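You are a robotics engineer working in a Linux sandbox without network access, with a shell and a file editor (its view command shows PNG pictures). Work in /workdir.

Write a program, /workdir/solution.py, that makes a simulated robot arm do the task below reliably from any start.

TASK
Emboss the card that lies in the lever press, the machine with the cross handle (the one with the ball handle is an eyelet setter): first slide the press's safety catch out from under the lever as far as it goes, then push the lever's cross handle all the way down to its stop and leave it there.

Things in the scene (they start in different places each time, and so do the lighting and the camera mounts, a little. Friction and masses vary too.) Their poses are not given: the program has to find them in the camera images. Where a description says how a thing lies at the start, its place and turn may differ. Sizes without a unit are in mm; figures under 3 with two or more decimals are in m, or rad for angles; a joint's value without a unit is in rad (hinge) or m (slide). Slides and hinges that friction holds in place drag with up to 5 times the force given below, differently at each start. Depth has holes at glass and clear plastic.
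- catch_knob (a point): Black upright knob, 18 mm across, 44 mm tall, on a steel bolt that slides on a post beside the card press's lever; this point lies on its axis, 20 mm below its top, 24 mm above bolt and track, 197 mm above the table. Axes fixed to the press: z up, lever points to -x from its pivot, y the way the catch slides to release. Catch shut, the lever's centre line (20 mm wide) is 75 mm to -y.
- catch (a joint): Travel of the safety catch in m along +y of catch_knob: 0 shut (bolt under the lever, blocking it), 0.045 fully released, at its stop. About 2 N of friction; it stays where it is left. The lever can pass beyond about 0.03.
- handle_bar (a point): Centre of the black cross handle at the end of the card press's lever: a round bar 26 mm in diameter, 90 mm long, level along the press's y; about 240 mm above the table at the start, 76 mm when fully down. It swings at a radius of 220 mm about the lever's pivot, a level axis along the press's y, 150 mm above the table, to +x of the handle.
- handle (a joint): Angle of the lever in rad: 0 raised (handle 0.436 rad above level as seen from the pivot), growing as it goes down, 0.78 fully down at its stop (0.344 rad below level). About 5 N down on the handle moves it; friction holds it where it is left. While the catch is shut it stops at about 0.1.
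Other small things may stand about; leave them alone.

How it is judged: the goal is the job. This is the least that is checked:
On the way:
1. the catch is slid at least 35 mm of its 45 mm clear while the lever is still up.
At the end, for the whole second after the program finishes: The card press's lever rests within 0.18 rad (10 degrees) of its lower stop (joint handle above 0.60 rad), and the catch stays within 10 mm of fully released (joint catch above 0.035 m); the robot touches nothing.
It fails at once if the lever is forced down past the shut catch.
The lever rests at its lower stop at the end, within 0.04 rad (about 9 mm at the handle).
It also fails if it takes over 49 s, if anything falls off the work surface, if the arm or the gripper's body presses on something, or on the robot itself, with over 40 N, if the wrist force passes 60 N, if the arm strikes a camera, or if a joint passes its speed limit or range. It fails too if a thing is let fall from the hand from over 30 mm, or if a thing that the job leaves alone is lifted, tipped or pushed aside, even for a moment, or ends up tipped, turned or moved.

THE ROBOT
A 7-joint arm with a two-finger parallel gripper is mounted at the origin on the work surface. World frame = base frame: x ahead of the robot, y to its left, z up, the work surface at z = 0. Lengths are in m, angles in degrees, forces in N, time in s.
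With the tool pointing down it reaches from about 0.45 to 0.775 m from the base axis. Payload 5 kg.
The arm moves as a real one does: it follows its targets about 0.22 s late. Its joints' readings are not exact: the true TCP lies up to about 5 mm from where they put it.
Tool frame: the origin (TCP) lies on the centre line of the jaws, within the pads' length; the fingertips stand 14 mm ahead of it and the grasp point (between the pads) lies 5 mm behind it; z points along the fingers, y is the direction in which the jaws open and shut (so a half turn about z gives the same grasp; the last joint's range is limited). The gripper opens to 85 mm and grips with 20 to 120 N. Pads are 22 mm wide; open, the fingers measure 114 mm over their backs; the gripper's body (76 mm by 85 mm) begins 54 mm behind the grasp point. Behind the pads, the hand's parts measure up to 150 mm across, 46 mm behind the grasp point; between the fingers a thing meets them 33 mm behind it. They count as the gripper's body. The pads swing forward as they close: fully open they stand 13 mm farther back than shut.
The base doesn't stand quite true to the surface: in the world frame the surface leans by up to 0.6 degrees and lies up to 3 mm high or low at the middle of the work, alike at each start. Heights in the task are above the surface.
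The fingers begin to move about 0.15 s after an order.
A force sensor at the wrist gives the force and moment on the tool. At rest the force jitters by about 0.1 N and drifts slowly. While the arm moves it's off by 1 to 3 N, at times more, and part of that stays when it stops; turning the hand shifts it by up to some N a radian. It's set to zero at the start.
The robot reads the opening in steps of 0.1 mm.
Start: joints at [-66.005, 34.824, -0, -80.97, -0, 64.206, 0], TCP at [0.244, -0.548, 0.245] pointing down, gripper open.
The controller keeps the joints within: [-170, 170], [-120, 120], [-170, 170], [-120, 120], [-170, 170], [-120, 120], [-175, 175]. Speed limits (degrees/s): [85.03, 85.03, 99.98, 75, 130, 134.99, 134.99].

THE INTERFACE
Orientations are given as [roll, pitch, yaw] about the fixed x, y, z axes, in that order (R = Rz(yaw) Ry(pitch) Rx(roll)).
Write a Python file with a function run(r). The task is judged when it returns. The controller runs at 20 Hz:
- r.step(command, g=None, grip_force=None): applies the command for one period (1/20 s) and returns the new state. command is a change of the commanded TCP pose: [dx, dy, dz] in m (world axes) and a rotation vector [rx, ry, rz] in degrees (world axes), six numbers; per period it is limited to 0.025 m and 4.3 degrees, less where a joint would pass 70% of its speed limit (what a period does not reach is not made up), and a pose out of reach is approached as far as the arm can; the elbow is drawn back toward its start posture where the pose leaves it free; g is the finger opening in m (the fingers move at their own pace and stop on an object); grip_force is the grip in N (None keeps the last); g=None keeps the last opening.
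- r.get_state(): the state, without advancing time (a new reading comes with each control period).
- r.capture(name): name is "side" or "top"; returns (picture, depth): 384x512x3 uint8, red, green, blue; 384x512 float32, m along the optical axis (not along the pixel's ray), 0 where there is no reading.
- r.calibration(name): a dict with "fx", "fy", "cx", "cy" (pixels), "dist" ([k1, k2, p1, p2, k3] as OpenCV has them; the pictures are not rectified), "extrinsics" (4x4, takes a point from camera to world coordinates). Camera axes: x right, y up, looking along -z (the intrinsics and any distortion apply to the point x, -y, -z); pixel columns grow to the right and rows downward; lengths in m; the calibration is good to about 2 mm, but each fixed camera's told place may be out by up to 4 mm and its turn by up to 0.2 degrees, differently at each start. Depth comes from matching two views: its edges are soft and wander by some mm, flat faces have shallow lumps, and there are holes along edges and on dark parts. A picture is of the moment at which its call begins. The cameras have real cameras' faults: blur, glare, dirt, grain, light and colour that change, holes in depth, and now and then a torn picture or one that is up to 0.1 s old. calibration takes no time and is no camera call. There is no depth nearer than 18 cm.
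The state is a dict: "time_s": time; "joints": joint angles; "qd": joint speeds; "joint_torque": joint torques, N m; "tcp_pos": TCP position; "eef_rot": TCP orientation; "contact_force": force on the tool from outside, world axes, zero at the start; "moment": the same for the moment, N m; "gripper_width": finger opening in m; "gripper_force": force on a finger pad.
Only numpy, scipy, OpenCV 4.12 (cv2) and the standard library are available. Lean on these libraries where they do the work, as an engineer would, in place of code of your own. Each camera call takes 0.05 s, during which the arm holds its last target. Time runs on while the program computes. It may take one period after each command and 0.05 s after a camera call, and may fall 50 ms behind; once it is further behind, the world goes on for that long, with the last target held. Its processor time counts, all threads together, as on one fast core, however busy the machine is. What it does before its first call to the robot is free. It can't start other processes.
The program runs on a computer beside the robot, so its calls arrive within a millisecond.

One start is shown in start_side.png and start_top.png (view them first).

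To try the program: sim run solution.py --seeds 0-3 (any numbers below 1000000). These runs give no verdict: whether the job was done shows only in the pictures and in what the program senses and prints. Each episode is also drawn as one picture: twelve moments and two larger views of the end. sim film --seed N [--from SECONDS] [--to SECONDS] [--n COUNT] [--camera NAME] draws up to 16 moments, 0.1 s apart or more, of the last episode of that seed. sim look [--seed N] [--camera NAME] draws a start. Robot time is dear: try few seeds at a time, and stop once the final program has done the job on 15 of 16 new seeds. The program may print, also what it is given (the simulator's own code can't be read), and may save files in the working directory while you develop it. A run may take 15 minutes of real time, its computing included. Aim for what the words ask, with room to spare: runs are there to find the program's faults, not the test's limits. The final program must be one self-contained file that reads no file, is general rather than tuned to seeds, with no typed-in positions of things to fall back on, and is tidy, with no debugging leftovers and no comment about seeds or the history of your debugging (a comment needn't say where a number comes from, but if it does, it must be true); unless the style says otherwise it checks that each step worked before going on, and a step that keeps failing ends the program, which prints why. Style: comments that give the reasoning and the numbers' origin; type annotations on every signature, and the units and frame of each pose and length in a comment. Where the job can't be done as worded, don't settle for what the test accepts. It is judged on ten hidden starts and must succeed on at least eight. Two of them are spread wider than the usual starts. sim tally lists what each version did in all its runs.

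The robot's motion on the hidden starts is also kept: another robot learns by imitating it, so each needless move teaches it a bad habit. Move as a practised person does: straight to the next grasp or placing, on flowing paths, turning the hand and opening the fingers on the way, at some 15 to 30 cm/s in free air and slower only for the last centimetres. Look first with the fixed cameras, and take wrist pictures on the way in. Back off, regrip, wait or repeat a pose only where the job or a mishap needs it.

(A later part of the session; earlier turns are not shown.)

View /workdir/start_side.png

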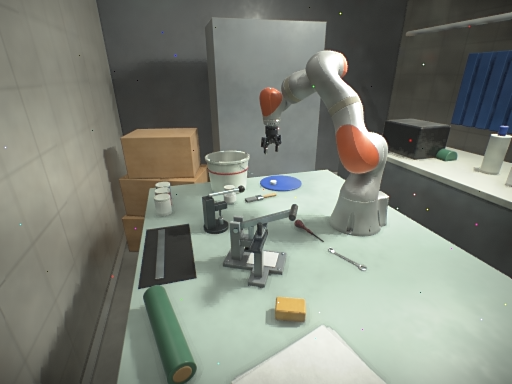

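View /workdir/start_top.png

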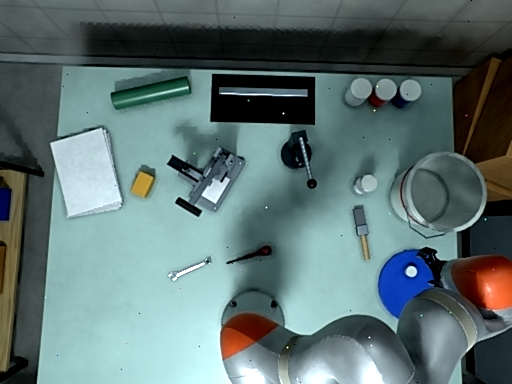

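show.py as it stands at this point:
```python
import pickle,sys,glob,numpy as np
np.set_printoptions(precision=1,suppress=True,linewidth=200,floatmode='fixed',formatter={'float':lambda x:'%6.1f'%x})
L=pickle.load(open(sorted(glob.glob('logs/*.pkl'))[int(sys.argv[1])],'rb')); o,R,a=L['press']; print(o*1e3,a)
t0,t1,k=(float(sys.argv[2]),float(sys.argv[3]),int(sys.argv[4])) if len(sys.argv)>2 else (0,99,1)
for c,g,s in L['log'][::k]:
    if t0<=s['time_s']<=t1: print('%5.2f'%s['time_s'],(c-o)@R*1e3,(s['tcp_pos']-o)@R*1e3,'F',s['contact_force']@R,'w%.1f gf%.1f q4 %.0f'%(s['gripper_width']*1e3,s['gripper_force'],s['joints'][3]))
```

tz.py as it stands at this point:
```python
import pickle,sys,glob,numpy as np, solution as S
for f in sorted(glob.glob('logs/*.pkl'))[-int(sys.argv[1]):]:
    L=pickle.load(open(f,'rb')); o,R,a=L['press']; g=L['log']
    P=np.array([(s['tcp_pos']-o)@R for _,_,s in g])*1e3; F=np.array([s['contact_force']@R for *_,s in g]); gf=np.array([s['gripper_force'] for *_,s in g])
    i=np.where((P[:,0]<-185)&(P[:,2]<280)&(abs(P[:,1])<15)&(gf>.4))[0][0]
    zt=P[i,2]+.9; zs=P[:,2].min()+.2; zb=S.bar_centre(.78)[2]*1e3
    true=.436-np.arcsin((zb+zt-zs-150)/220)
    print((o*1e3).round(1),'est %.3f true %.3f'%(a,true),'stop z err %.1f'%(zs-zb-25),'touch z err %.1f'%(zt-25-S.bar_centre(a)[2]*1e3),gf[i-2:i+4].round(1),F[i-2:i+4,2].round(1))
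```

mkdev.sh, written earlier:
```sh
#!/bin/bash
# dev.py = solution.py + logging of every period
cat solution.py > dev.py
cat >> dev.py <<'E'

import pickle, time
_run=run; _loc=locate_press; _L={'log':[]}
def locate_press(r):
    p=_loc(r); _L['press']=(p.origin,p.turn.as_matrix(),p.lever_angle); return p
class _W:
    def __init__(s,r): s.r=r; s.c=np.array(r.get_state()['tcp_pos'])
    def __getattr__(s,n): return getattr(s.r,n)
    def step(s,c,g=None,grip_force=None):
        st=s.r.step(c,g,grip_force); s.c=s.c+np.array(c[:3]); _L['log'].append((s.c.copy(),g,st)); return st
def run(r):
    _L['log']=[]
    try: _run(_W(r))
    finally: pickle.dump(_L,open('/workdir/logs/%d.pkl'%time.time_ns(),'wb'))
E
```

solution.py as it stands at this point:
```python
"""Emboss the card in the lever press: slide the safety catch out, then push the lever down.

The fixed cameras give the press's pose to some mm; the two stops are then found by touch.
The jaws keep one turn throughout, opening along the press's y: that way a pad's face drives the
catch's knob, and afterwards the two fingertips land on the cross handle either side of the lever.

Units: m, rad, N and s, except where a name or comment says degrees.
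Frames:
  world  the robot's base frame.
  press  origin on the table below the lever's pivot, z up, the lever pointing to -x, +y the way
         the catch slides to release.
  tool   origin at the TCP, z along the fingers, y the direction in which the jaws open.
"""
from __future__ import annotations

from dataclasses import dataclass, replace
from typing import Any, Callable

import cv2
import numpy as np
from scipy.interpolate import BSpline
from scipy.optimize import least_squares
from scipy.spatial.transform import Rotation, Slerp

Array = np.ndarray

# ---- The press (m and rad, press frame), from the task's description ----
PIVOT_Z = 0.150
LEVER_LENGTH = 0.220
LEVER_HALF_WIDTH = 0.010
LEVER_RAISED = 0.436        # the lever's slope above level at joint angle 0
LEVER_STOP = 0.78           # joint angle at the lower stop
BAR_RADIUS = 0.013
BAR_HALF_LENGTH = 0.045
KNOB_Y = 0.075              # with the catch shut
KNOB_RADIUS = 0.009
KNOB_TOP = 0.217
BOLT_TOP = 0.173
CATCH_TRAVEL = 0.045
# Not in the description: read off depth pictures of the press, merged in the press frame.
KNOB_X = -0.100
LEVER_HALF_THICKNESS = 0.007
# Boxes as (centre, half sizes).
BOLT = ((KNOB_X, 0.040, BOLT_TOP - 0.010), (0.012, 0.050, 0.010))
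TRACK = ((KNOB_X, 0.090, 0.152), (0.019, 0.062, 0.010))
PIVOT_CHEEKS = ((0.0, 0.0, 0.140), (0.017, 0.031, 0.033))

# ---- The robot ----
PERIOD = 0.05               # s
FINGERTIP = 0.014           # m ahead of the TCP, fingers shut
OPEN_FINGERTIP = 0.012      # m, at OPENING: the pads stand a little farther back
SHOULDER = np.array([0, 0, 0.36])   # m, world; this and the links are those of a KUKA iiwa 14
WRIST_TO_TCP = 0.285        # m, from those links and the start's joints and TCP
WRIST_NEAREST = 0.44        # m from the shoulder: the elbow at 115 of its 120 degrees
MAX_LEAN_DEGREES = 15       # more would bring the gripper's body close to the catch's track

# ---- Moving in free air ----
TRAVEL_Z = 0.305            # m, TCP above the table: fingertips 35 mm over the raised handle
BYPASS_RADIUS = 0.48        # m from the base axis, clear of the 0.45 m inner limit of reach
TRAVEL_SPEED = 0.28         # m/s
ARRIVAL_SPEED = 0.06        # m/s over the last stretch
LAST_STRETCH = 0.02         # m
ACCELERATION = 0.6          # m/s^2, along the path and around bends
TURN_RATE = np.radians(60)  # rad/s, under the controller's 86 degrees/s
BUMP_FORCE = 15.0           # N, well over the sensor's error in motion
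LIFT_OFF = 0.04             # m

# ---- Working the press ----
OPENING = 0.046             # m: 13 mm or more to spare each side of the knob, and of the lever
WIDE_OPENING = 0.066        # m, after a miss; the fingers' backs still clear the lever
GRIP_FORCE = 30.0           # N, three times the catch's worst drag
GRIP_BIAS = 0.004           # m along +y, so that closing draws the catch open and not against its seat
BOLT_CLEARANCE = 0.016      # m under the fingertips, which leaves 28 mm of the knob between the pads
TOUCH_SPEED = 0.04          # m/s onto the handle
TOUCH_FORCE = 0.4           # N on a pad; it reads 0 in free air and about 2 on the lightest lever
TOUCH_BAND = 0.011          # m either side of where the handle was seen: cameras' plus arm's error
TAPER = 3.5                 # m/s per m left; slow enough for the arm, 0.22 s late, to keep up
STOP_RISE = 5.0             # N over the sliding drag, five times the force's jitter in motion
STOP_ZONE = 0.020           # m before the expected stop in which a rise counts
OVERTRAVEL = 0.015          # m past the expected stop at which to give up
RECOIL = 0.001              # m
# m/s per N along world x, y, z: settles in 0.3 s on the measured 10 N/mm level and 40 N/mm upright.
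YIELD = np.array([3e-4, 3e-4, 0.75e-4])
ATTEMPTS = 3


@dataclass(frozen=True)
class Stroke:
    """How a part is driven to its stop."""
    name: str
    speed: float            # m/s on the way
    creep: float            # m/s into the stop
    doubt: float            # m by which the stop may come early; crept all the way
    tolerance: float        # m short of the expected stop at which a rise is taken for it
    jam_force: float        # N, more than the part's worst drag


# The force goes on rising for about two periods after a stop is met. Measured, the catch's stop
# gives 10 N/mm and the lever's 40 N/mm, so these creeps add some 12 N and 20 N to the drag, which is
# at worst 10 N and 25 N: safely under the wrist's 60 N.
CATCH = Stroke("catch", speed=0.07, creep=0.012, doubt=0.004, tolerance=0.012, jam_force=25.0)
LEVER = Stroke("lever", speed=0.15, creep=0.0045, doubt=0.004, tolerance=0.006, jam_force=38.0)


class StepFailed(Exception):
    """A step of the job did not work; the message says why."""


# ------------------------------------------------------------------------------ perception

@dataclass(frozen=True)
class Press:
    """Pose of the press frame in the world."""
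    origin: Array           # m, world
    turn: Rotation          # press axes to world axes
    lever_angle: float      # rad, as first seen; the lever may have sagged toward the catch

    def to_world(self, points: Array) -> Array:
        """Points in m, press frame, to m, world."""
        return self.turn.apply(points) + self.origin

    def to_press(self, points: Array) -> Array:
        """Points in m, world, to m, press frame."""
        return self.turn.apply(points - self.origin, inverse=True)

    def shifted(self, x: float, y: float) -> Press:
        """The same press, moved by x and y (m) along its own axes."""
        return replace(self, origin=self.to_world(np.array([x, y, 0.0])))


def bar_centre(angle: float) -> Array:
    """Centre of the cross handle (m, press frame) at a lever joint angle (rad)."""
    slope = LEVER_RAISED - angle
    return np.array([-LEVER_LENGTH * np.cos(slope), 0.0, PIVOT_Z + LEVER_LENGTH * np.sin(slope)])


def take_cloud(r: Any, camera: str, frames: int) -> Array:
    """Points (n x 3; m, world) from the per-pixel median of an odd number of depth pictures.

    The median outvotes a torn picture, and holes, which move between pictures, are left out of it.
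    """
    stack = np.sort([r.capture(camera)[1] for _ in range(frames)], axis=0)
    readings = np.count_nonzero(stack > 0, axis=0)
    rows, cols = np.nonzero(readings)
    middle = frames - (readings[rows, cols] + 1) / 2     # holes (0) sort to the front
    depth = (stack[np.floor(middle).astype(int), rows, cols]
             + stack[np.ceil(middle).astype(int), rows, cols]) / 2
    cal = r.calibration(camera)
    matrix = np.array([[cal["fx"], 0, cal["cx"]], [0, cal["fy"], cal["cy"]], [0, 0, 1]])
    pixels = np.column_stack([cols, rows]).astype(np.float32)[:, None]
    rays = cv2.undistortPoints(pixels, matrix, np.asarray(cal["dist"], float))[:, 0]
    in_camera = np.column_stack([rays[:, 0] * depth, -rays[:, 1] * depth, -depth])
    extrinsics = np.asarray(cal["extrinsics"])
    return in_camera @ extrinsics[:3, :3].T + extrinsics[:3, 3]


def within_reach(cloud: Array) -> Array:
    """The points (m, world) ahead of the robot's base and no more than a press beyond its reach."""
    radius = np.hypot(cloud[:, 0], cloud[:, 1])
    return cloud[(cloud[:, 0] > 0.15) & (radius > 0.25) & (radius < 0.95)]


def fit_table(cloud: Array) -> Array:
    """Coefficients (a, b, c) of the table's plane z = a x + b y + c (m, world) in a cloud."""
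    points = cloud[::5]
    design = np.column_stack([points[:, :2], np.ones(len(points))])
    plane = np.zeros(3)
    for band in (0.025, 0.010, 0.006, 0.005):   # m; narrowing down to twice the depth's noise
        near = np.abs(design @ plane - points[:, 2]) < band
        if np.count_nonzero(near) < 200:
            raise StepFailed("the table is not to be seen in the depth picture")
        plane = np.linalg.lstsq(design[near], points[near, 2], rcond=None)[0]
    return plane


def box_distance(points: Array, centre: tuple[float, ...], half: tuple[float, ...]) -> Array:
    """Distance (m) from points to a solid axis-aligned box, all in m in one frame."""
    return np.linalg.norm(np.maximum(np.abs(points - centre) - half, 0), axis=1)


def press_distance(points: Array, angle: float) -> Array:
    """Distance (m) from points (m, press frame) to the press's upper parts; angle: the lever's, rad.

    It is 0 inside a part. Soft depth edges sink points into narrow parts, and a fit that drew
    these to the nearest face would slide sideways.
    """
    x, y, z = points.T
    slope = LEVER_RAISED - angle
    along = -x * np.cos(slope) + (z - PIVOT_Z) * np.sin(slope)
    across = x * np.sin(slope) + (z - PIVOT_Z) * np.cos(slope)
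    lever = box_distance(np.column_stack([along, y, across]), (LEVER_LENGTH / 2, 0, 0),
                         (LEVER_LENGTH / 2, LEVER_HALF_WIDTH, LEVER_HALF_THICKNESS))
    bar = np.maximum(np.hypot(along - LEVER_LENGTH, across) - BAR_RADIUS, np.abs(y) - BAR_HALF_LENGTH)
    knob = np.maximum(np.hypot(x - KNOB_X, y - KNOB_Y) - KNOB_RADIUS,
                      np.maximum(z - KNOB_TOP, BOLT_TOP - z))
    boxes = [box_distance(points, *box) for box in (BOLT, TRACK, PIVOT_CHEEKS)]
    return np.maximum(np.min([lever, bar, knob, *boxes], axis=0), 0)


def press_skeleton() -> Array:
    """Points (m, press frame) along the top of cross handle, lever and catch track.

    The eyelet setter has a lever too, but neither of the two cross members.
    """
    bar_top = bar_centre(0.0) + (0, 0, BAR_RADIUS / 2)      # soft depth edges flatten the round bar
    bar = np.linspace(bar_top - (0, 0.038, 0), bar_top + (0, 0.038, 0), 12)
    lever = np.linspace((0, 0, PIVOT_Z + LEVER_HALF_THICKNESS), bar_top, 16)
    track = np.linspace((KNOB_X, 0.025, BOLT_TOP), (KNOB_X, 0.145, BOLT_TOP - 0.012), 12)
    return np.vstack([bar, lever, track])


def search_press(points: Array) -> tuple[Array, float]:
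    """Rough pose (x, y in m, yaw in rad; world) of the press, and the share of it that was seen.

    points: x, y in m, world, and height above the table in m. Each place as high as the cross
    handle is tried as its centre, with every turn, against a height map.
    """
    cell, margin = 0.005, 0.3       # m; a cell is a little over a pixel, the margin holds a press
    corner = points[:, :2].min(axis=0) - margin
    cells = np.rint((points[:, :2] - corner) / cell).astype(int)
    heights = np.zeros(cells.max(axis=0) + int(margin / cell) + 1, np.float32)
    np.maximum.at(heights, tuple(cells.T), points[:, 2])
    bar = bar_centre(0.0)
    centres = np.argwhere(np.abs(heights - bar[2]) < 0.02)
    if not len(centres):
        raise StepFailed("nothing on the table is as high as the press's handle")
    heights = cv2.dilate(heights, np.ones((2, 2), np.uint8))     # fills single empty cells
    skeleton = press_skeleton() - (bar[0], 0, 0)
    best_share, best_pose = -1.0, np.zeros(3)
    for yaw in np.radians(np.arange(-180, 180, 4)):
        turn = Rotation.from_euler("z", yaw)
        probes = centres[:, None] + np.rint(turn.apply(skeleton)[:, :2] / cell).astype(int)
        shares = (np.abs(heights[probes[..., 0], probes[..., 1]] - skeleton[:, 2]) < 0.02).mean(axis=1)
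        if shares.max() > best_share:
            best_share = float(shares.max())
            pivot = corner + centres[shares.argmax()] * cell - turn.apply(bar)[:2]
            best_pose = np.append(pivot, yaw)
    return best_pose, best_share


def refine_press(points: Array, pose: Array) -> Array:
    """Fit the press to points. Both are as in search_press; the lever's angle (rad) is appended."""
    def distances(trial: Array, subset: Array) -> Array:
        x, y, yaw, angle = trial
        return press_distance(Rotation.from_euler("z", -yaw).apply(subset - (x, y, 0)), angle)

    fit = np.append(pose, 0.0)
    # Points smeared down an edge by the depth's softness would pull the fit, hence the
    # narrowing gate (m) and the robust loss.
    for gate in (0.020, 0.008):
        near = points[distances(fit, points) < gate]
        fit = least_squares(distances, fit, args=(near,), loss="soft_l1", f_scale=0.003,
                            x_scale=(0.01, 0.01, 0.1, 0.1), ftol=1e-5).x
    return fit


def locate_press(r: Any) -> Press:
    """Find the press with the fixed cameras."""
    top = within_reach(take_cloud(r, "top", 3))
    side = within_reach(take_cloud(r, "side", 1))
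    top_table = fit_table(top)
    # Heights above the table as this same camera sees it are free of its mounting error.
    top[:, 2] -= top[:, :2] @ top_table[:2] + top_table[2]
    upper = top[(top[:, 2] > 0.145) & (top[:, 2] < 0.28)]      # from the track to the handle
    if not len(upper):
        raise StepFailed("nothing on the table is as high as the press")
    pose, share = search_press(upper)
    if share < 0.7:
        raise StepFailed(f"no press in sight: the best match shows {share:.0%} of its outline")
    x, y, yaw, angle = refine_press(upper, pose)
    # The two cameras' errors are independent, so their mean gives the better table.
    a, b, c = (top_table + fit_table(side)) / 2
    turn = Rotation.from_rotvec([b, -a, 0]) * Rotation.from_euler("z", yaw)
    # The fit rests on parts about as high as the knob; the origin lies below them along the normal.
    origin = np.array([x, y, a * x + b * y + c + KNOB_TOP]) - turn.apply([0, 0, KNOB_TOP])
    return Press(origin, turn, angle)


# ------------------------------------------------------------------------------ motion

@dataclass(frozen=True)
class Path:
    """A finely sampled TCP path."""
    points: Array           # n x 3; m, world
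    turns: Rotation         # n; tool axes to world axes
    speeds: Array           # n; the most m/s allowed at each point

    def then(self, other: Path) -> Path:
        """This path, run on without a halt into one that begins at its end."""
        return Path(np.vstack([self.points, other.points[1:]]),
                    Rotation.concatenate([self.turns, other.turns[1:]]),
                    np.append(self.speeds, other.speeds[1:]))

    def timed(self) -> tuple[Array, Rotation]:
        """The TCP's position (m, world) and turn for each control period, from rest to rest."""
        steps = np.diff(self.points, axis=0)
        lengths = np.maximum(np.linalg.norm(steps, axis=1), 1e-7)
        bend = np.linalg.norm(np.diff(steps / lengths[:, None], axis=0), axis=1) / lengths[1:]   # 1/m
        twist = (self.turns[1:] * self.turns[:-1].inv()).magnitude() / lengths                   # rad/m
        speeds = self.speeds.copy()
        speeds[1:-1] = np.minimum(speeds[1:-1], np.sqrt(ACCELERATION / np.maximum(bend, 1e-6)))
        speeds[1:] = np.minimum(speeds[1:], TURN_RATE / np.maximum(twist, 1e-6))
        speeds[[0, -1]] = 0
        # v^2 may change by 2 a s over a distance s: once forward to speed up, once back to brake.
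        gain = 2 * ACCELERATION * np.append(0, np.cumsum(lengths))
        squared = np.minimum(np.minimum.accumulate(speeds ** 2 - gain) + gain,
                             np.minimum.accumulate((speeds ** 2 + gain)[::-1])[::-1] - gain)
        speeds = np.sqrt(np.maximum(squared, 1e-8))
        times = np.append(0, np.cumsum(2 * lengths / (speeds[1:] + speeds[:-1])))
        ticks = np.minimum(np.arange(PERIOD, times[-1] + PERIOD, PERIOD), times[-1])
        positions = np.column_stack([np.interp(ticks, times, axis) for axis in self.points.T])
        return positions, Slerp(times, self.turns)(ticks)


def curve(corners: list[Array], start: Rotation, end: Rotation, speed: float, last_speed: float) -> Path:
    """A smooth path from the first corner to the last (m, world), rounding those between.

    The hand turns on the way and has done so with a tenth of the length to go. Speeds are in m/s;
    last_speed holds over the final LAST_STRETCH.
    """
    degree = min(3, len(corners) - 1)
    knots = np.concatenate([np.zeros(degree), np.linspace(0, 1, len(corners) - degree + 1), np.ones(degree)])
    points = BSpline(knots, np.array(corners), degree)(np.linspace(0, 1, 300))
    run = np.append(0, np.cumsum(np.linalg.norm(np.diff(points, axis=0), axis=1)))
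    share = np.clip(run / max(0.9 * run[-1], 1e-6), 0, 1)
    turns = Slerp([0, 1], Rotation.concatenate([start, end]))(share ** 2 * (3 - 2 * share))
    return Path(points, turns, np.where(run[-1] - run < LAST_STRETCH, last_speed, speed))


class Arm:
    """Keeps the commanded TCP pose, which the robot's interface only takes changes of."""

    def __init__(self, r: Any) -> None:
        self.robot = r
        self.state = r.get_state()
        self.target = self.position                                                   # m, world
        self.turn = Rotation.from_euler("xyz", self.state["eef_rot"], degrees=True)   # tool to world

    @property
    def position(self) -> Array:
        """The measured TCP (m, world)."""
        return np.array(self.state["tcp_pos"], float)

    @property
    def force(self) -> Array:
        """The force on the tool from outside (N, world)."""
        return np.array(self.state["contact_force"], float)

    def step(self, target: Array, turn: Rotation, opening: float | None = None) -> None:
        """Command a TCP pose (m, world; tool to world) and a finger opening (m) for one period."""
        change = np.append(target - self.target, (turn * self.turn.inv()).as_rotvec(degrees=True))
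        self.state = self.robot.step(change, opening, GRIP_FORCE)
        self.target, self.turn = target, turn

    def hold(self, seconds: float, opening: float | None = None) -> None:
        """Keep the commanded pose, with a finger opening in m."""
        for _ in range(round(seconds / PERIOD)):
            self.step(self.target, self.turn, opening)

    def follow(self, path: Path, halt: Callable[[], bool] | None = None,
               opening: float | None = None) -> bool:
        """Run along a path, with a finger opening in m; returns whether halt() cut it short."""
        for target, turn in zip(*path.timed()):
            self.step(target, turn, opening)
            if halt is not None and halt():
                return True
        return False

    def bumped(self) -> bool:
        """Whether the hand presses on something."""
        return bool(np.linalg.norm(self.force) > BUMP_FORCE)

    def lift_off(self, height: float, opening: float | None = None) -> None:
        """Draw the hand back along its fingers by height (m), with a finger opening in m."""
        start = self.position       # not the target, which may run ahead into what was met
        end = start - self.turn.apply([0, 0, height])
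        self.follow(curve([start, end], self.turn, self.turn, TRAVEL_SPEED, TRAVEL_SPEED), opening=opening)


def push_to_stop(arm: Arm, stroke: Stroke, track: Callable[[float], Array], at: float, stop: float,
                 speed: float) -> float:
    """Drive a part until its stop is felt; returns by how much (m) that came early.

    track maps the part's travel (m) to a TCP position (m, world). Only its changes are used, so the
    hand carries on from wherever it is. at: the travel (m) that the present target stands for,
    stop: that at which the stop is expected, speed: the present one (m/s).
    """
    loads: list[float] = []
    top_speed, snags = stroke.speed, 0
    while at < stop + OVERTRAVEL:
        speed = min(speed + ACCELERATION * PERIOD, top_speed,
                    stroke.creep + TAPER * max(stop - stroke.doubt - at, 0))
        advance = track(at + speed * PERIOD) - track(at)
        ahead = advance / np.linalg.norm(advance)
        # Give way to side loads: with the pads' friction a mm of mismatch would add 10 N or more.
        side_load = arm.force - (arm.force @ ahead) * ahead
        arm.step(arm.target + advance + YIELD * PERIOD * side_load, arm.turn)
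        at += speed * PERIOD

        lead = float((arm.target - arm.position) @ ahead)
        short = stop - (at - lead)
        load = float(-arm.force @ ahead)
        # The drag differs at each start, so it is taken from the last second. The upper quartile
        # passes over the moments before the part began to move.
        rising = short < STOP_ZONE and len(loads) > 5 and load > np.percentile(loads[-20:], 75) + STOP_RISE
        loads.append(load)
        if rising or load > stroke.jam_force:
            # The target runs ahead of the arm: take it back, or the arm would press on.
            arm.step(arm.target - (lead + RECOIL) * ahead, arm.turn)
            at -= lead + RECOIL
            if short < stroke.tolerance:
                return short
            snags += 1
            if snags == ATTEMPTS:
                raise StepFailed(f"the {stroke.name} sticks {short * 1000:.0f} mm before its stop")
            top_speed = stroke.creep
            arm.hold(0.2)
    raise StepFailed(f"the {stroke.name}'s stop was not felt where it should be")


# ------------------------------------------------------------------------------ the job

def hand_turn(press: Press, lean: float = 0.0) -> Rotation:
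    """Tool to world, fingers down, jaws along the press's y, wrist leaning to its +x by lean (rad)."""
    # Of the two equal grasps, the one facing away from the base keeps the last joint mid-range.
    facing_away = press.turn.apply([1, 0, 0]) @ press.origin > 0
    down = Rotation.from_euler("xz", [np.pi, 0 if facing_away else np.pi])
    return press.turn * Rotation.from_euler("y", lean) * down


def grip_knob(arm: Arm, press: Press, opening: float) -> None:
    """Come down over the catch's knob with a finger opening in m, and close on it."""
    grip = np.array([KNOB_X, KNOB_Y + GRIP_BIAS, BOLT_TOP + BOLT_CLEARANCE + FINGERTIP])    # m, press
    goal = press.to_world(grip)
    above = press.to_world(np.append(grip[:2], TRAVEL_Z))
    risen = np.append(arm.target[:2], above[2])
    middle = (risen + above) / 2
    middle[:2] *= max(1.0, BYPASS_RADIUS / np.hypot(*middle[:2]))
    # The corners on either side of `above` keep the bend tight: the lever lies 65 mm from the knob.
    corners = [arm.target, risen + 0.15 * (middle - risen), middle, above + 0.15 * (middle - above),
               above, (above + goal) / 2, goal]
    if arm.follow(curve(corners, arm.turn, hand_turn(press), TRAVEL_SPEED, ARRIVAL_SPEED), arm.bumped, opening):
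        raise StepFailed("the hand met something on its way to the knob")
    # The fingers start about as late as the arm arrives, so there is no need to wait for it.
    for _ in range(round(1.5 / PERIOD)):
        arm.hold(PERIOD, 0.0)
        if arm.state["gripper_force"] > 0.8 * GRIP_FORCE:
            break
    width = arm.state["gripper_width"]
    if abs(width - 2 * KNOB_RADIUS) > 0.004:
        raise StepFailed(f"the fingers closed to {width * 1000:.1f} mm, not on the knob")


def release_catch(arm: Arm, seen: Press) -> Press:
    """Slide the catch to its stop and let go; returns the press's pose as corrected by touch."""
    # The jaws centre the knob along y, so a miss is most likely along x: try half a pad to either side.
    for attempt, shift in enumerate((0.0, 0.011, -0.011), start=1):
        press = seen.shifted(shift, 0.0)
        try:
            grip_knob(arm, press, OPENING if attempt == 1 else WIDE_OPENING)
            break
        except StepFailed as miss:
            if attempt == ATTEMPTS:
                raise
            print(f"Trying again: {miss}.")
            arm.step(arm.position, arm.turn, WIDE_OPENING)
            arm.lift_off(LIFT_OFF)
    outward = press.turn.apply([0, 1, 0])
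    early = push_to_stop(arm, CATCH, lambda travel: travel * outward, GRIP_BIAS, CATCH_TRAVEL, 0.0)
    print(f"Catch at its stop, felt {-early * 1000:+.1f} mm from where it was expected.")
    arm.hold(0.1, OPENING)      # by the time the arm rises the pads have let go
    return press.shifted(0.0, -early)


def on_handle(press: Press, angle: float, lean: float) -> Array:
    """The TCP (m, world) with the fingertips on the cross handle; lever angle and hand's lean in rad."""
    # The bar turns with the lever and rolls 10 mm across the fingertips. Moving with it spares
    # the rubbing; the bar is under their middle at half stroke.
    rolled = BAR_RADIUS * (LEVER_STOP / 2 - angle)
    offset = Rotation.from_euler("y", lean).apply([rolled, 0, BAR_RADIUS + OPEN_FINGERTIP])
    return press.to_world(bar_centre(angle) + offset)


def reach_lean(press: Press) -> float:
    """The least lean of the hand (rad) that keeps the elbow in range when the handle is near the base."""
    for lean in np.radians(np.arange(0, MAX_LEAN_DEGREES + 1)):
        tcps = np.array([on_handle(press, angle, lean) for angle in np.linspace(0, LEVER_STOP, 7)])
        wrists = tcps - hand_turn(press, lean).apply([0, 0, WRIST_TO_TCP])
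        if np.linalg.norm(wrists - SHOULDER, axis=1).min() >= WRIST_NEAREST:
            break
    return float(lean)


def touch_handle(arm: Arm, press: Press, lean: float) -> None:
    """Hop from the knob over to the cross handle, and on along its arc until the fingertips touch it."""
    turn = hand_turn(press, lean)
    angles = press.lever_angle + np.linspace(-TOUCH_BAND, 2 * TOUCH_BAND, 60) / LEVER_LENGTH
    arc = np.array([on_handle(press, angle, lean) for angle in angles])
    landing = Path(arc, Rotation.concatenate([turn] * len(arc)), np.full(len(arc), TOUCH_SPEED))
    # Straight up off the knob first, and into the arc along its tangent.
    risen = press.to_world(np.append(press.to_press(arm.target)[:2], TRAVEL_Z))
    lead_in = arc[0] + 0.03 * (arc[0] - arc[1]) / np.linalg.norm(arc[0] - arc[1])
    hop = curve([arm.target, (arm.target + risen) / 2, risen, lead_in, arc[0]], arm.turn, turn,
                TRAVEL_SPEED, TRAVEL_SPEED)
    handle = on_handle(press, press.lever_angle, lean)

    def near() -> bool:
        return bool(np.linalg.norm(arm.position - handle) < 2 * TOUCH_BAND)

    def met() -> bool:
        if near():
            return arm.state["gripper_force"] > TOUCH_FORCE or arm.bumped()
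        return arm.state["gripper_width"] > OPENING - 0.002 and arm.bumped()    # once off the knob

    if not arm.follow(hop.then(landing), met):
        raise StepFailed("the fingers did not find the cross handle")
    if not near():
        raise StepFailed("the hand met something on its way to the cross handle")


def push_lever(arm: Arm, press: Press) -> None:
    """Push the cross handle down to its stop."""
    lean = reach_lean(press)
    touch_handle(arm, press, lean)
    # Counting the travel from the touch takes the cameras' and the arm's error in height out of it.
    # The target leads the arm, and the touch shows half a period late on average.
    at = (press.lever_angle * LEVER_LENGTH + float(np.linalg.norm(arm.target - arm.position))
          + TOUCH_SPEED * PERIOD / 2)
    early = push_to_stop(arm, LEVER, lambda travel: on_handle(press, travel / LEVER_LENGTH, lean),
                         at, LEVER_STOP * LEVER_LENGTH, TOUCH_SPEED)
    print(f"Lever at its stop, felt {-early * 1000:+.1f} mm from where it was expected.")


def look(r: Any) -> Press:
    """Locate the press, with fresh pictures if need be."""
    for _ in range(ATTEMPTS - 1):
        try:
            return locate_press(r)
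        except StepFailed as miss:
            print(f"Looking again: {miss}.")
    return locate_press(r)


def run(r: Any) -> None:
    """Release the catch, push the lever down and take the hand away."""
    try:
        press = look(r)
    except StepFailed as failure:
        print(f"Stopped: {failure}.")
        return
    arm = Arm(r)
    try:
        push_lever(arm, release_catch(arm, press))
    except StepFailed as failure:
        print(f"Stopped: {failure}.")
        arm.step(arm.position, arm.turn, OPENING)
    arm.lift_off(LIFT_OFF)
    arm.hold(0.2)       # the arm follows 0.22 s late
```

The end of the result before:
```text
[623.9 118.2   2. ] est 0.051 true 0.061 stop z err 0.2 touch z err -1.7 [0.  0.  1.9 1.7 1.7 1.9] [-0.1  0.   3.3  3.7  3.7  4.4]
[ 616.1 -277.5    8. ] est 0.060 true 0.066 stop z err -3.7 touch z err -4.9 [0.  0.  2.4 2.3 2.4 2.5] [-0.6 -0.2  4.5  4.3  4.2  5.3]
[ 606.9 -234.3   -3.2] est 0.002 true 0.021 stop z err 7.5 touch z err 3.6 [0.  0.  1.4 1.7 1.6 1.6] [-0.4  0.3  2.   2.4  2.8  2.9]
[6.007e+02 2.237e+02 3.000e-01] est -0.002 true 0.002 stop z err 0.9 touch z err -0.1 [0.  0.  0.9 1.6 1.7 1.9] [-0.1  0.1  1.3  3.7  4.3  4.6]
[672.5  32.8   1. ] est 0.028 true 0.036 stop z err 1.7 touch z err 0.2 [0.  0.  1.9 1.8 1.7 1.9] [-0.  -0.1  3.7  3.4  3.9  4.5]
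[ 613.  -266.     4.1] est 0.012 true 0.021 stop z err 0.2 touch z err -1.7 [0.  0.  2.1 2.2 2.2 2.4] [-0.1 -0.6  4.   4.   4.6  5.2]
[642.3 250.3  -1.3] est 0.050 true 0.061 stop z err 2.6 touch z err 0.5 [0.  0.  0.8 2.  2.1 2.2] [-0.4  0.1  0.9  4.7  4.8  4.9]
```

```bash
cd /workdir; python show.py -3 0 7 3; python - <<'E'
import pickle,glob,numpy as np
np.set_printoptions(precision=2,suppress=True,linewidth=200)
for f in sorted(glob.glob('logs/*.pkl'))[-6:]:
    g=pickle.load(open(f,'rb'))['log']; qd=np.array([s['qd'] for *_,s in g]); q=np.array([s['joints'] for *_,s in g])
    print(abs(qd).max(0)/[85,85,100,75,130,135,135], q[-1], q[:,6].min(),q[:,6].max())
E
```

```text
[ 672.5   32.8    1.0] 0.028375003793023337
 0.25 [  41.2 -720.4  242.7] [  41.4 -721.6  241.5] F [   0.1   -0.1    0.0] w85.4 gf0.0 q4 -81
 0.40 [  39.8 -712.6  249.5] [  41.2 -720.6  242.5] F [   0.1   -0.5   -0.5] w79.9 gf0.0 q4 -81
 0.55 [  36.2 -692.1  262.6] [  40.0 -714.3  247.7] F [   0.2   -0.9   -0.3] w59.0 gf0.0 q4 -82
 0.70 [  30.1 -657.5  276.8] [  37.3 -697.7  258.5] F [   0.6   -0.6   -0.1] w46.0 gf0.0 q4 -83
 0.85 [  23.1 -617.3  286.9] [  32.7 -668.6  271.6] F [   0.3   -0.8    0.3] w46.0 gf0.0 q4 -85
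 1.00 [  15.9 -576.5  293.5] [  26.6 -631.5  282.7] F [  -0.2   -0.1    0.9] w46.0 gf0.0 q4 -88
 1.15 [   8.6 -535.4  297.8] [  19.7 -591.6  290.6] F [   0.3   -0.8    1.2] w46.0 gf0.0 q4 -91
 1.30 [   1.3 -494.1  300.4] [  12.5 -550.8  295.9] F [   0.8   -0.9   -0.1] w46.0 gf0.0 q4 -93
 1.45 [  -6.0 -452.8  302.0] [   5.3 -509.7  299.2] F [   0.1    0.1   -0.9] w46.0 gf0.0 q4 -95
 1.60 [ -13.3 -411.4  302.8] [  -2.0 -468.4  301.2] F [  -0.3    0.6   -0.2] w46.0 gf0.0 q4 -97
 1.75 [ -20.6 -370.0  303.1] [  -9.3 -427.2  302.3] F [   0.6   -0.7   -0.4] w46.0 gf0.0 q4 -98
 1.90 [ -27.9 -328.7  303.3] [ -16.6 -385.9  302.9] F [  -0.1   -0.5    1.2] w46.0 gf0.0 q4 -98
 2.05 [ -35.2 -287.3  303.4] [ -23.9 -344.6  303.2] F [   0.7   -0.4    0.1] w46.0 gf0.0 q4 -98
 2.20 [ -42.6 -246.0  303.6] [ -31.2 -303.4  303.4] F [  -0.6    0.3   -0.6] w46.0 gf0.0 q4 -98
 2.35 [ -49.9 -204.6  303.8] [ -38.5 -262.1  303.5] F [  -0.2    0.4   -0.0] w46.0 gf0.0 q4 -96
 2.50 [ -57.2 -163.3  304.0] [ -45.8 -220.8  303.8] F [   0.1   -0.3   -0.1] w46.0 gf0.0 q4 -94
 2.65 [ -64.5 -121.9  304.1] [ -53.0 -179.5  304.0] F [  -0.2    0.2   -0.5] w46.0 gf0.0 q4 -92
 2.80 [ -71.8  -80.5  304.3] [ -60.3 -138.1  304.2] F [  -0.3   -0.5   -1.2] w46.0 gf0.0 q4 -89
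 2.95 [ -79.1  -39.2  304.5] [ -67.6  -96.7  304.5] F [   0.2   -0.4    0.2] w46.0 gf0.0 q4 -85
 3.10 [ -86.4    2.2  304.6] [ -74.9  -55.3  304.7] F [  -0.0    0.4   -0.5] w46.0 gf0.0 q4 -81
 3.25 [ -93.0   39.4  303.5] [ -82.2  -14.0  304.9] F [  -0.1   -0.3    0.1] w46.0 gf0.0 q4 -76
 3.40 [ -97.1   62.8  297.6] [ -89.1   23.9  303.9] F [  -0.1    1.0    0.5] w46.0 gf0.0 q4 -71
 3.55 [ -99.1   74.0  282.5] [ -94.5   51.5  299.1] F [  -0.0    1.5    0.8] w46.0 gf0.0 q4 -67
 3.70 [ -99.9   78.3  253.0] [ -97.7   67.7  286.5] F [   0.2    0.4    1.5] w46.0 gf0.0 q4 -65
 3.85 [-100.0   78.9  229.6] [ -99.1   75.5  263.1] F [  -0.3    0.4    1.3] w46.0 gf0.0 q4 -66
 4.00 [-100.0   79.0  218.3] [ -99.7   78.1  239.6] F [   0.0    1.0   -0.9] w46.0 gf0.0 q4 -67
 4.15 [-100.0   79.0  209.3] [ -99.9   78.8  224.2] F [  -0.4   -0.3   -0.4] w46.0 gf0.0 q4 -67
 4.30 [-100.0   79.0  203.2] [-100.0   79.0  213.5] F [   0.4    0.3   -0.4] w46.0 gf0.0 q4 -68
 4.45 [-100.0   79.0  203.0] [-100.0   79.0  206.4] F [  -0.1    0.5   -0.2] w46.0 gf0.0 q4 -68
 4.60 [-100.0   79.0  203.0] [-100.0   79.0  203.9] F [   0.1    0.2    0.1] w32.7 gf0.0 q4 -69
 4.75 [-100.0   79.0  203.0] [ -99.9   78.7  203.4] F [  -1.4   -6.6   10.1] w17.1 gf35.7 q4 -69
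 4.90 [-100.1   87.0  203.1] [ -99.9   79.2  203.4] F [  -2.1   -7.5   11.2] w17.1 gf35.9 q4 -68
 5.05 [-100.2   97.5  203.2] [ -99.9   84.5  203.4] F [  -2.3   -7.8    9.5] w17.1 gf35.8 q4 -67
 5.20 [-100.2  106.9  203.3] [-100.0   93.5  203.5] F [  -1.4   -7.3    7.9] w17.1 gf35.6 q4 -66
 5.35 [-100.3  112.4  203.4] [-100.0  102.6  203.5] F [  -0.6   -7.0    7.2] w17.1 gf35.5 q4 -64
 5.50 [-100.3  115.5  203.5] [-100.1  109.3  203.5] F [   0.1   -7.3    5.9] w17.1 gf35.3 q4 -62
 5.65 [-100.3  117.4  203.6] [-100.1  113.4  203.6] F [   0.7   -6.8    4.6] w17.1 gf35.2 q4 -61
 5.80 [-100.2  119.2  203.6] [-100.1  115.9  203.6] F [   1.1   -7.0    4.0] w17.1 gf35.1 q4 -61
 5.95 [-100.2  116.1  203.6] [-100.1  117.2  203.5] F [  -0.2  -20.4    5.2] w17.1 gf35.5 q4 -60
 6.10 [-100.2  116.1  204.5] [-100.0  116.9  203.6] F [  -0.0   -7.0    3.9] w17.1 gf35.1 q4 -60
 6.25 [-100.2  116.0  215.7] [-100.2  116.5  204.8] F [   0.4   -0.2   -0.6] w37.9 gf0.0 q4 -61
 6.40 [-100.6  115.4  240.4] [-100.3  116.1  213.1] F [  -0.1   -0.4   -1.3] w46.0 gf0.0 q4 -60
 6.55 [-104.2  110.0  269.1] [-100.6  115.4  232.9] F [   0.8    0.7   -1.0] w46.0 gf0.0 q4 -59
 6.70 [-112.7   96.8  285.4] [-103.2  111.4  258.2] F [   0.6    1.2   -0.1] w46.0 gf0.0 q4 -59
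 6.85 [-129.5   71.0  294.7] [-110.3  100.5  277.7] F [   1.1    1.5    0.9] w46.0 gf0.0 q4 -61
 7.00 [-153.0   36.7  296.1] [-123.7   79.9  289.9] F [   1.2    0.9    0.7] w46.0 gf0.0 q4 -66
[0.28 0.2  0.14 0.17 0.04 0.16 0.22] [ -34.22   30.84   -0.2  -106.06   -0.49   42.88  -34.8 ] -35.4189545915636 1.101601625788202
[0.25 0.21 0.14 0.23 0.05 0.17 0.25] [-38.16  35.24   0.43 -98.    -0.64  46.7  -62.72] -63.27359910630897 0.514174940151527
[0.37 0.37 0.11 0.57 0.04 0.16 0.13] [  30.36   28.37    1.61 -111.04   -1.43   40.96   37.26] -6.5079238560306195e-06 43.208759160865895
[0.33 0.37 0.09 0.66 0.03 0.15 0.16] [ 17.79  37.2    0.45 -94.96  -0.73  47.91  58.27] 1.0217726468603045e-05 59.85135053324481
[0.3  0.24 0.1  0.35 0.03 0.17 0.18] [ -24.86   27.79    0.22 -111.56   -0.59   40.53   -3.36] -3.3997556859675186 11.979542988883946
[0.37 0.33 0.12 0.56 0.04 0.16 0.11] [  26.02   31.05    1.08 -106.22   -1.1    42.97   19.78] 8.486880888904707e-05 29.9339086949706
```

```bash
cd /workdir; python - <<'E'
s=open('solution.py').read()
def rep(a,b):
    global s
    assert s.count(a)==1,a
    s=s.replace(a,b)
rep('''WRIST_TO_TCP = 0.285        # m, from those links and the start's joints and TCP
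WRIST_NEAREST = 0.44        # m from the shoulder: the elbow at 115 of its 120 degrees
''','''UPPER_ARM, FOREARM = 0.42, 0.40     # m
WRIST_TO_TCP = 0.285        # m, from those links and the start's joints and TCP
ELBOW_MAX = np.radians(115)         # of its 120 degrees
ELBOW_RATE = np.radians(42)         # rad/s; the controller drops whatever passes 52 degrees/s
''')
rep('''@dataclass(frozen=True)
class Path:''','''def elbow_angles(tcps: Array, turns: Rotation) -> Array:
    """The elbow's bend (rad) at TCP positions (n x 3; m, world) and turns (tool to world)."""
    span = np.linalg.norm(tcps - turns.apply([0, 0, WRIST_TO_TCP]) - SHOULDER, axis=1)
    return np.arccos(np.clip((span ** 2 - UPPER_ARM ** 2 - FOREARM ** 2) / (2 * UPPER_ARM * FOREARM), -1, 1))


@dataclass(frozen=True)
class Path:''')
rep('''        speeds = self.speeds.copy()
''','''        # The elbow is the slowest joint, and has the most to do when the arm is nearly straight.
        flex = np.abs(np.diff(elbow_angles(self.points, self.turns))) / lengths                  # rad/m
        speeds = self.speeds.copy()
''')
rep('''        speeds[[0, -1]] = 0
''','''        speeds[1:] = np.minimum(speeds[1:], ELBOW_RATE / np.maximum(flex, 1e-6))
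        speeds[[0, -1]] = 0
''')
rep('''        wrists = tcps - hand_turn(press, lean).apply([0, 0, WRIST_TO_TCP])
        if np.linalg.norm(wrists - SHOULDER, axis=1).min() >= WRIST_NEAREST:
''','''        if elbow_angles(tcps, hand_turn(press, lean)).max() <= ELBOW_MAX:
''')
rep("return Press(origin, turn, angle)","return Press(origin, turn, angle + LEVER_FIT_BIAS)")
rep('''PIVOT_CHEEKS = ((0.0, 0.0, 0.140), (0.017, 0.031, 0.033))
''','''PIVOT_CHEEKS = ((0.0, 0.0, 0.140), (0.017, 0.031, 0.033))
# The fit has the lever this much (rad) too high, going by the travel measured from touch to stop.
LEVER_FIT_BIAS = 0.009
''')
rep("BOLT_CLEARANCE = 0.016      # m under the fingertips, which leaves 28 mm","BOLT_CLEARANCE = 0.018      # m under the fingertips, which leaves 26 mm")
rep("creep=0.012, doubt=0.004","creep=0.012, doubt=0.007")
rep("creep=0.0045, doubt=0.004","creep=0.0045, doubt=0.0045")
rep('''at: float, stop: float,
                 speed: float)''','''reached: float,
                 stop: float, speed: float)''')
rep('''at: the travel (m) that the present target stands for,
    stop: that at which the stop is expected, speed: the present one (m/s).
    """
''','''reached: the part's travel now (m), stop: that at which
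    the stop is expected (m), speed: the hand's at present (m/s).
    """
    ahead = (track(reached + 0.001) - track(reached)) / 0.001
    at = reached + float((arm.target - arm.position) @ ahead)      # the travel the target stands for
''')
rep('''    # The target leads the arm, and the touch shows half a period late on average.
    at = (press.lever_angle * LEVER_LENGTH + float(np.linalg.norm(arm.target - arm.position))
          + TOUCH_SPEED * PERIOD / 2)
''','''    # The touch shows half a period late on average.
    reached = press.lever_angle * LEVER_LENGTH + TOUCH_SPEED * PERIOD / 2
''')
rep("                         at, LEVER_STOP","                         reached, LEVER_STOP")
open('solution.py','w').write(s)
E
cat > xe.py <<'E'
import pickle,sys,glob,numpy as np
for f in sorted(glob.glob('logs/*.pkl'))[-int(sys.argv[1]):]:
    L=pickle.load(open(f,'rb')); o,R,a=L['press']; g=L['log']
    F=np.array([s['contact_force']@R for *_,s in g]); M=np.array([s['moment']@R for *_,s in g]); w=np.array([s['gripper_width'] for *_,s in g])
    i=np.argmin(np.where(w<.02,F[:,1],0)); d=slice(i-6,i-3)
    print((o*1e3).round(0),'knob x offset %.1f mm'%((M[i,2]-M[d,2].mean())/(F[i,1]-F[d,1].mean())*1e3))
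E
python xe.py 7; ./mkdev.sh; sim run dev.py --seeds 2 | grep -v drawn;  sim run dev.py --seeds 6-9 | grep -v drawn; python summ.py 5; python tz.py 5; python xe.py 5
```

```text
[624. 118.   2.] knob x offset 2.7 mm
[ 616. -278.    8.] knob x offset -2.6 mm
[ 607. -234.   -3.] knob x offset -2.1 mm
[601. 224.   0.] knob x offset -0.3 mm
[672.  33.   1.] knob x offset -0.2 mm
[ 613. -266.    4.] knob x offset 0.1 mm
[642. 250.  -1.] knob x offset 1.6 mm
seed 2: ran (16.8 s)
  peaks (forces smoothed over 0.04 s; joint_speed as a share of its limit): {'wrist_N': 22.96, 'joint_speed': 0.56}
  printed:
    Catch at its stop, felt -2.5 mm from where it was expected.
    Lever at its stop, felt +1.5 mm from where it was expected.
    CHECK knob y 117.3 (120) bar top 89.1 (89)
1 run
seed 6: ran (16.95 s)
  peaks (forces smoothed over 0.04 s; joint_speed as a share of its limit): {'wrist_N': 18.38, 'joint_speed': 0.54}
  printed:
    Catch at its stop, felt -1.7 mm from where it was expected.
    Lever at its stop, felt +1.1 mm from where it was expected.
    CHECK knob y 119.2 (120) bar top 89.6 (89)
seed 7: ran (16.25 s, 0.05 s of it while the program computed)
  peaks (forces smoothed over 0.04 s; joint_speed as a share of its limit): {'wrist_N': 20.25, 'joint_speed': 0.52}
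  printed:
    Catch at its stop, felt +0.7 mm from where it was expected.
    Lever at its stop, felt +2.1 mm from where it was expected.
    CHECK knob y 120.3 (120) bar top 87.1 (89)
seed 8: ran (17.25 s)
  peaks (forces smoothed over 0.04 s; joint_speed as a share of its limit): {'wrist_N': 19.3, 'joint_speed': 0.5}
  printed:
    Catch at its stop, felt +0.3 mm from where it was expected.
    Lever at its stop, felt +1.6 mm from where it was expected.
    CHECK knob y 118.2 (120) bar top 86.6 (89)
seed 9: ran (15.8 s, 0.1 s of it while the program computed)
  peaks (forces smoothed over 0.04 s; joint_speed as a share of its limit): {'wrist_N': 21.34, 'joint_speed': 0.39}
  printed:
    Catch at its stop, felt -4.2 mm from where it was expected.
    Lever at its stop, felt +0.3 mm from where it was expected.
    CHECK knob y 121.5 (120) bar top 87.3 (89)
4 run
T 12.2 ang 0.037 | catch drag 7.1 pk 23.1 |Fx| 2.4 Fz 13.0 | lever drag 3.5 midpk 7.9 pk 16.6 zmin 102.4 | free 2.0 q4 -99 [-0.1 -0.1  2. ]
T 11.2 ang 0.054 | catch drag 8.5 pk 20.5 |Fx| 3.9 Fz 16.1 | lever drag 3.6 midpk 6.6 pk 21.8 zmin 105.3 | free 3.0 q4 -107 [-0.1  0.   2. ]
T 11.8 ang 0.019 | catch drag 7.3 pk 18.3 |Fx| 5.1 Fz 11.2 | lever drag 4.4 midpk 9.2 pk 21.1 zmin 99.5 | free 2.3 q4 -111 [-0.1 -0.   2. ]
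T 12.4 ang 0.006 | catch drag 8.2 pk 18.9 |Fx| 3.9 Fz 12.8 | lever drag 4.0 midpk 9.9 pk 17.5 zmin 101.6 | free 2.4 q4 -107 [-0.1 -0.1  2. ]
T 12.8 ang 0.015 | catch drag 4.9 pk 15.7 |Fx| 2.0 Fz 8.7 | lever drag 4.2 midpk 8.5 pk 19.5 zmin 97.8 | free 3.1 q4 -111 [-0.1 -0.   2. ]
[672.5  32.8   1. ] est 0.037 true 0.034 stop z err 1.8 touch z err 2.6 [0.  0.  2.2 1.9 1.5 1.7] [0.3 0.8 4.  3.6 3.4 3.9]
[696.  -52.4  -2. ] est 0.054 true 0.057 stop z err 4.7 touch z err 4.1 [0.  0.  1.5 1.5 1.5 1.6] [-0.1 -0.2  3.4  2.   2.7  3.2]
[ 625.8 -240.5    5.3] est 0.019 true 0.013 stop z err -1.1 touch z err 0.2 [0.  0.  2.1 2.2 2.3 2.5] [-0.1 -0.   4.5  4.8  4.6  5.8]
[653.6 174.    1.3] est 0.006 true 0.005 stop z err 1.0 touch z err 1.3 [0.  0.  1.3 1.7 1.8 2. ] [-0.4  0.3  3.9  3.8  4.   5. ]
[635.8 226.    4.2] est 0.015 true 0.010 stop z err -2.8 touch z err -1.9 [0.  0.  2.3 2.3 2.3 2.5] [0.2 0.5 4.5 4.5 4.9 5.6]
[672.  33.   1.] knob x offset -0.7 mm
[696. -52.  -2.] knob x offset -6.0 mm
[ 626. -240.    5.] knob x offset -0.7 mm
[654. 174.   1.] knob x offset 1.0 mm
[636. 226.   4.] knob x offset -0.6 mm
```

```bash
cd /workdir; python - <<'E'
s=open('solution.py').read()
def rep(a,b):
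    global s
    assert s.count(a)==1,a
    s=s.replace(a,b)
rep("OPENING = 0.046             # m: 13 mm or more","OPENING = 0.052             # m: 14 mm or more")
rep("GRIP_BIAS = 0.004 ","GRIP_BIAS = 0.003 ")
rep("OPEN_FINGERTIP = 0.012","OPEN_FINGERTIP = 0.011")
rep("LEVER_FIT_BIAS = 0.009","LEVER_FIT_BIAS = 0.008")
rep("share < 0.7:","share < 0.65:        # the press scores over 0.9, other things under 0.5")
open('solution.py','w').write(s)
E
cat > clr.py <<'E'
import numpy as np, solution as S, itertools
from scipy.spatial.transform import Rotation as Ro
class Done(Exception): pass
class Fake:
    def __init__(s): s.c=np.array([.244,-.548,.245]); s.a=s.c.copy(); s.b=s.c.copy(); s.prev=s.c.copy(); s.R=Ro.from_euler('xyz',[180,0,-66],degrees=True); s.log=[]; s.w=.085; s.gf=0
    def get_state(s): return dict(tcp_pos=s.b.copy(),eef_rot=[180,0,-66],contact_force=np.zeros(3),gripper_width=s.w,gripper_force=s.gf)
    def step(s,c,g=None,f=None):
        s.a+=.55*(s.c-s.a); s.b+=.3*(s.a-s.b); s.c=s.c+c[:3]; s.R=Ro.from_rotvec(c[3:],degrees=True)*s.R
        if g is not None: s.w=max(g,.017); s.gf=35*(g==0)
        s.log.append((s.b.copy(),s.R,s.c.copy(),np.linalg.norm(c[3:]))); return s.get_state()
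def hand(w):
    g=lambda x,y,z:np.array(list(itertools.product(x,y,z)))
    return np.vstack([g([-.011,0,.011],[-w/2-.014,-w/2,w/2,w/2+.014],np.linspace(-.045,.012,6)),g([-.02,.02],np.linspace(-.075,.075,7),[-.051,-.08]),g([-.038,.038],[-.043,0,.043],[-.059,-.09,-.12])])
res=[]
for x,y,yaw in itertools.product([.56,.62,.72],[-.33,0,.3],[-60,-30,0,30,60]):
    p=S.Press(np.array([x,y,0]),Ro.from_euler('z',yaw,degrees=True),0.)
    f=Fake(); a=S.Arm(f); S.grip_knob(a,p,S.OPENING); a.hold(.5); n1=len(f.log)
    for _ in range(10): a.step(a.target+p.turn.apply([0,.0042,0]),a.turn)
    a.hold(.5,S.OPENING); n2=len(f.log); lean=S.reach_lean(p)
    try: S.touch_handle(a,p,lean)
    except S.StepFailed: pass
    def clear(lg,knob):
        S.KNOB_Y=knob; d=[S.press_distance(p.to_press(R.apply(hand(S.OPENING))+b),0).min() for b,R,*_ in lg if p.to_press(b)[0]>-.18 or p.to_press(b)[2]>.285 or knob<.1]; S.KNOB_Y=.075; return min(d)*1e3
    q=np.degrees(S.elbow_angles(np.array([l[2] for l in f.log]),Ro.concatenate([l[1] for l in f.log])))
    qe=np.degrees(S.elbow_angles(np.array([S.on_handle(p,t,lean) for t in np.linspace(0,.78,9)]),S.hand_turn(p,lean))).max()
    k=p.to_world(np.array([-.1,.12,0])); 
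    print(x,y,yaw,'rk %.2f rh %.2f clr %.0f %.0f q4 %.0f-%.0f rate %.0f turn %.1f lean %.0f qend %.0f'%(np.hypot(*k[:2]),np.hypot(*p.to_world(S.bar_centre(.5))[:2]),clear(f.log[:n1],.075),clear(f.log[n2:],.12),q.min(),q.max(),max(abs(np.diff(q[:n1])).max(),abs(np.diff(q[n2:])).max())*20,max(l[3] for l in f.log),np.degrees(lean),qe))
E
python clr.py
./mkdev.sh; sed 's/p=_loc(r);/p=_loc(r).shifted(0.019,0.0);/' dev.py > dev_err.py; sim run dev_err.py --seeds 3 | grep -v drawn; python summ.py 1; python xe.py 1
```

```text
0.56 -0.33 -60 rk 0.64 rh 0.47 clr 14 15 q4 72-103 rate 42 turn 0.2 lean 0 qend 109
0.56 -0.33 -30 rk 0.56 rh 0.43 clr 14 15 q4 81-107 rate 28 turn 1.6 lean 2 qend 114
0.56 -0.33 0 rk 0.51 rh 0.47 clr 14 15 q4 81-102 rate 17 turn 3.0 lean 0 qend 109
0.56 -0.33 30 rk 0.50 rh 0.57 clr 14 15 q4 81-102 rate 33 turn 3.0 lean 0 qend 91
0.56 -0.33 60 rk 0.54 rh 0.69 clr 14 15 q4 61-95 rate 42 turn 3.0 lean 0 qend 66
0.56 0 -60 rk 0.63 rh 0.49 clr 14 15 q4 74-101 rate 42 turn 0.2 lean 0 qend 107
0.56 0 -30 rk 0.56 rh 0.39 clr 14 13 q4 81-108 rate 36 turn 1.3 lean 14 qend 114
0.56 0 0 rk 0.48 rh 0.34 clr 14 13 q4 81-111 rate 23 turn 2.0 lean 15 qend 118
0.56 0 30 rk 0.42 rh 0.39 clr 14 13 q4 81-116 rate 24 turn 3.0 lean 14 qend 114
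0.56 0 60 rk 0.41 rh 0.49 clr 14 15 q4 81-117 rate 29 turn 3.0 lean 0 qend 107
0.56 0.3 -60 rk 0.76 rh 0.67 clr 14 15 q4 37-104 rate 42 turn 0.1 lean 0 qend 72
0.56 0.3 -30 rk 0.70 rh 0.55 clr 14 15 q4 57-105 rate 42 turn 0.8 lean 0 qend 95
0.56 0.3 0 rk 0.62 rh 0.45 clr 14 15 q4 76-106 rate 42 turn 1.5 lean 0 qend 112
0.56 0.3 30 rk 0.54 rh 0.42 clr 14 15 q4 81-108 rate 25 turn 2.3 lean 4 qend 115
0.56 0.3 60 rk 0.49 rh 0.46 clr 14 15 q4 81-106 rate 22 turn 3.0 lean 0 qend 111
0.62 -0.33 -60 rk 0.70 rh 0.53 clr 14 15 q4 57-93 rate 42 turn 0.2 lean 0 qend 99
0.62 -0.33 -30 rk 0.62 rh 0.48 clr 14 15 q4 76-100 rate 36 turn 1.5 lean 0 qend 107
0.62 -0.33 0 rk 0.56 rh 0.52 clr 14 15 q4 81-94 rate 13 turn 3.0 lean 0 qend 101
0.62 -0.33 30 rk 0.55 rh 0.61 clr 14 15 q4 73-93 rate 33 turn 3.0 lean 0 qend 82
0.62 -0.33 60 rk 0.59 rh 0.73 clr 14 15 q4 48-86 rate 42 turn 3.0 lean 0 qend 55
0.62 0 -60 rk 0.69 rh 0.54 clr 14 15 q4 60-98 rate 42 turn 0.2 lean 0 qend 96
0.62 0 -30 rk 0.61 rh 0.44 clr 14 15 q4 78-107 rate 42 turn 1.0 lean 0 qend 114
0.62 0 0 rk 0.53 rh 0.40 clr 14 15 q4 81-108 rate 24 turn 2.0 lean 7 qend 115
0.62 0 30 rk 0.48 rh 0.44 clr 14 15 q4 81-107 rate 22 turn 3.0 lean 0 qend 114
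0.62 0 60 rk 0.47 rh 0.54 clr 14 15 q4 81-108 rate 31 turn 3.0 lean 0 qend 96
0.62 0.3 -60 rk 0.81 rh 0.71 clr 14 15 q4 0-104 rate 54 turn 0.1 lean 0 qend 61
0.62 0.3 -30 rk 0.75 rh 0.59 clr 14 15 q4 42-104 rate 42 turn 0.8 lean 0 qend 87
0.62 0.3 0 rk 0.67 rh 0.50 clr 14 15 q4 65-104 rate 42 turn 1.4 lean 0 qend 104
0.62 0.3 30 rk 0.59 rh 0.47 clr 14 15 q4 81-104 rate 29 turn 2.2 lean 0 qend 109
0.62 0.3 60 rk 0.54 rh 0.52 clr 14 15 q4 81-104 rate 23 turn 3.0 lean 0 qend 100
0.72 -0.33 -60 rk 0.80 rh 0.63 clr 14 15 q4 15-81 rate 42 turn 0.2 lean 0 qend 80
0.72 -0.33 -30 rk 0.72 rh 0.57 clr 14 15 q4 52-83 rate 42 turn 1.3 lean 0 qend 91
0.72 -0.33 0 rk 0.65 rh 0.60 clr 14 15 q4 63-81 rate 26 turn 2.6 lean 0 qend 85
0.72 -0.33 30 rk 0.64 rh 0.69 clr 14 15 q4 54-81 rate 36 turn 3.0 lean 0 qend 65
0.72 -0.33 60 rk 0.67 rh 0.80 clr 13 15 q4 0-81 rate 56 turn 3.0 lean 0 qend 25
0.72 0 -60 rk 0.79 rh 0.64 clr 14 15 q4 22-92 rate 42 turn 0.2 lean 0 qend 77
0.72 0 -30 rk 0.71 rh 0.54 clr 14 15 q4 54-95 rate 42 turn 0.9 lean 0 qend 97
0.72 0 0 rk 0.63 rh 0.50 clr 14 15 q4 74-97 rate 35 turn 1.9 lean 0 qend 104
0.72 0 30 rk 0.58 rh 0.54 clr 14 15 q4 80-96 rate 24 turn 2.9 lean 0 qend 97
0.72 0 60 rk 0.57 rh 0.64 clr 14 15 q4 68-93 rate 36 turn 3.0 lean 0 qend 77
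0.72 0.3 -60 rk 0.89 rh 0.78 clr 14 15 q4 0-102 rate 83 turn 0.1 lean 0 qend 35
0.72 0.3 -30 rk 0.83 rh 0.67 clr 14 15 q4 0-103 rate 69 turn 0.7 lean 0 qend 70
0.72 0.3 0 rk 0.75 rh 0.58 clr 14 15 q4 41-103 rate 42 turn 1.4 lean 0 qend 89
0.72 0.3 30 rk 0.67 rh 0.56 clr 14 15 q4 62-102 rate 40 turn 2.2 lean 0 qend 93
0.72 0.3 60 rk 0.63 rh 0.62 clr 14 15 q4 67-101 rate 36 turn 3.0 lean 0 qend 81
seed 3: ran (23.3 s)
  peaks (forces smoothed over 0.04 s; joint_speed as a share of its limit): {'wrist_N': 21.54, 'joint_speed': 0.34}
  printed:
    Trying again: the fingers closed to 0.1 mm, not on the knob.
    Trying again: the fingers closed to 0.0 mm, not on the knob.
    Catch at its stop, felt +0.5 mm from where it was expected.
    Lever at its stop, felt -0.5 mm from where it was expected.
    CHECK knob y 118.6 (120) bar top 94.0 (89)
1 run
T 18.8 ang 0.068 | catch drag 2.0 pk 22.1 |Fx| 10.9 Fz 4.9 | lever drag 3.9 midpk 8.0 pk 18.7 zmin 95.8 | free 2.8 q4 -106 [-0.1  0.   2. ]
[ 635. -277.    8.] knob x offset -9.9 mm
```

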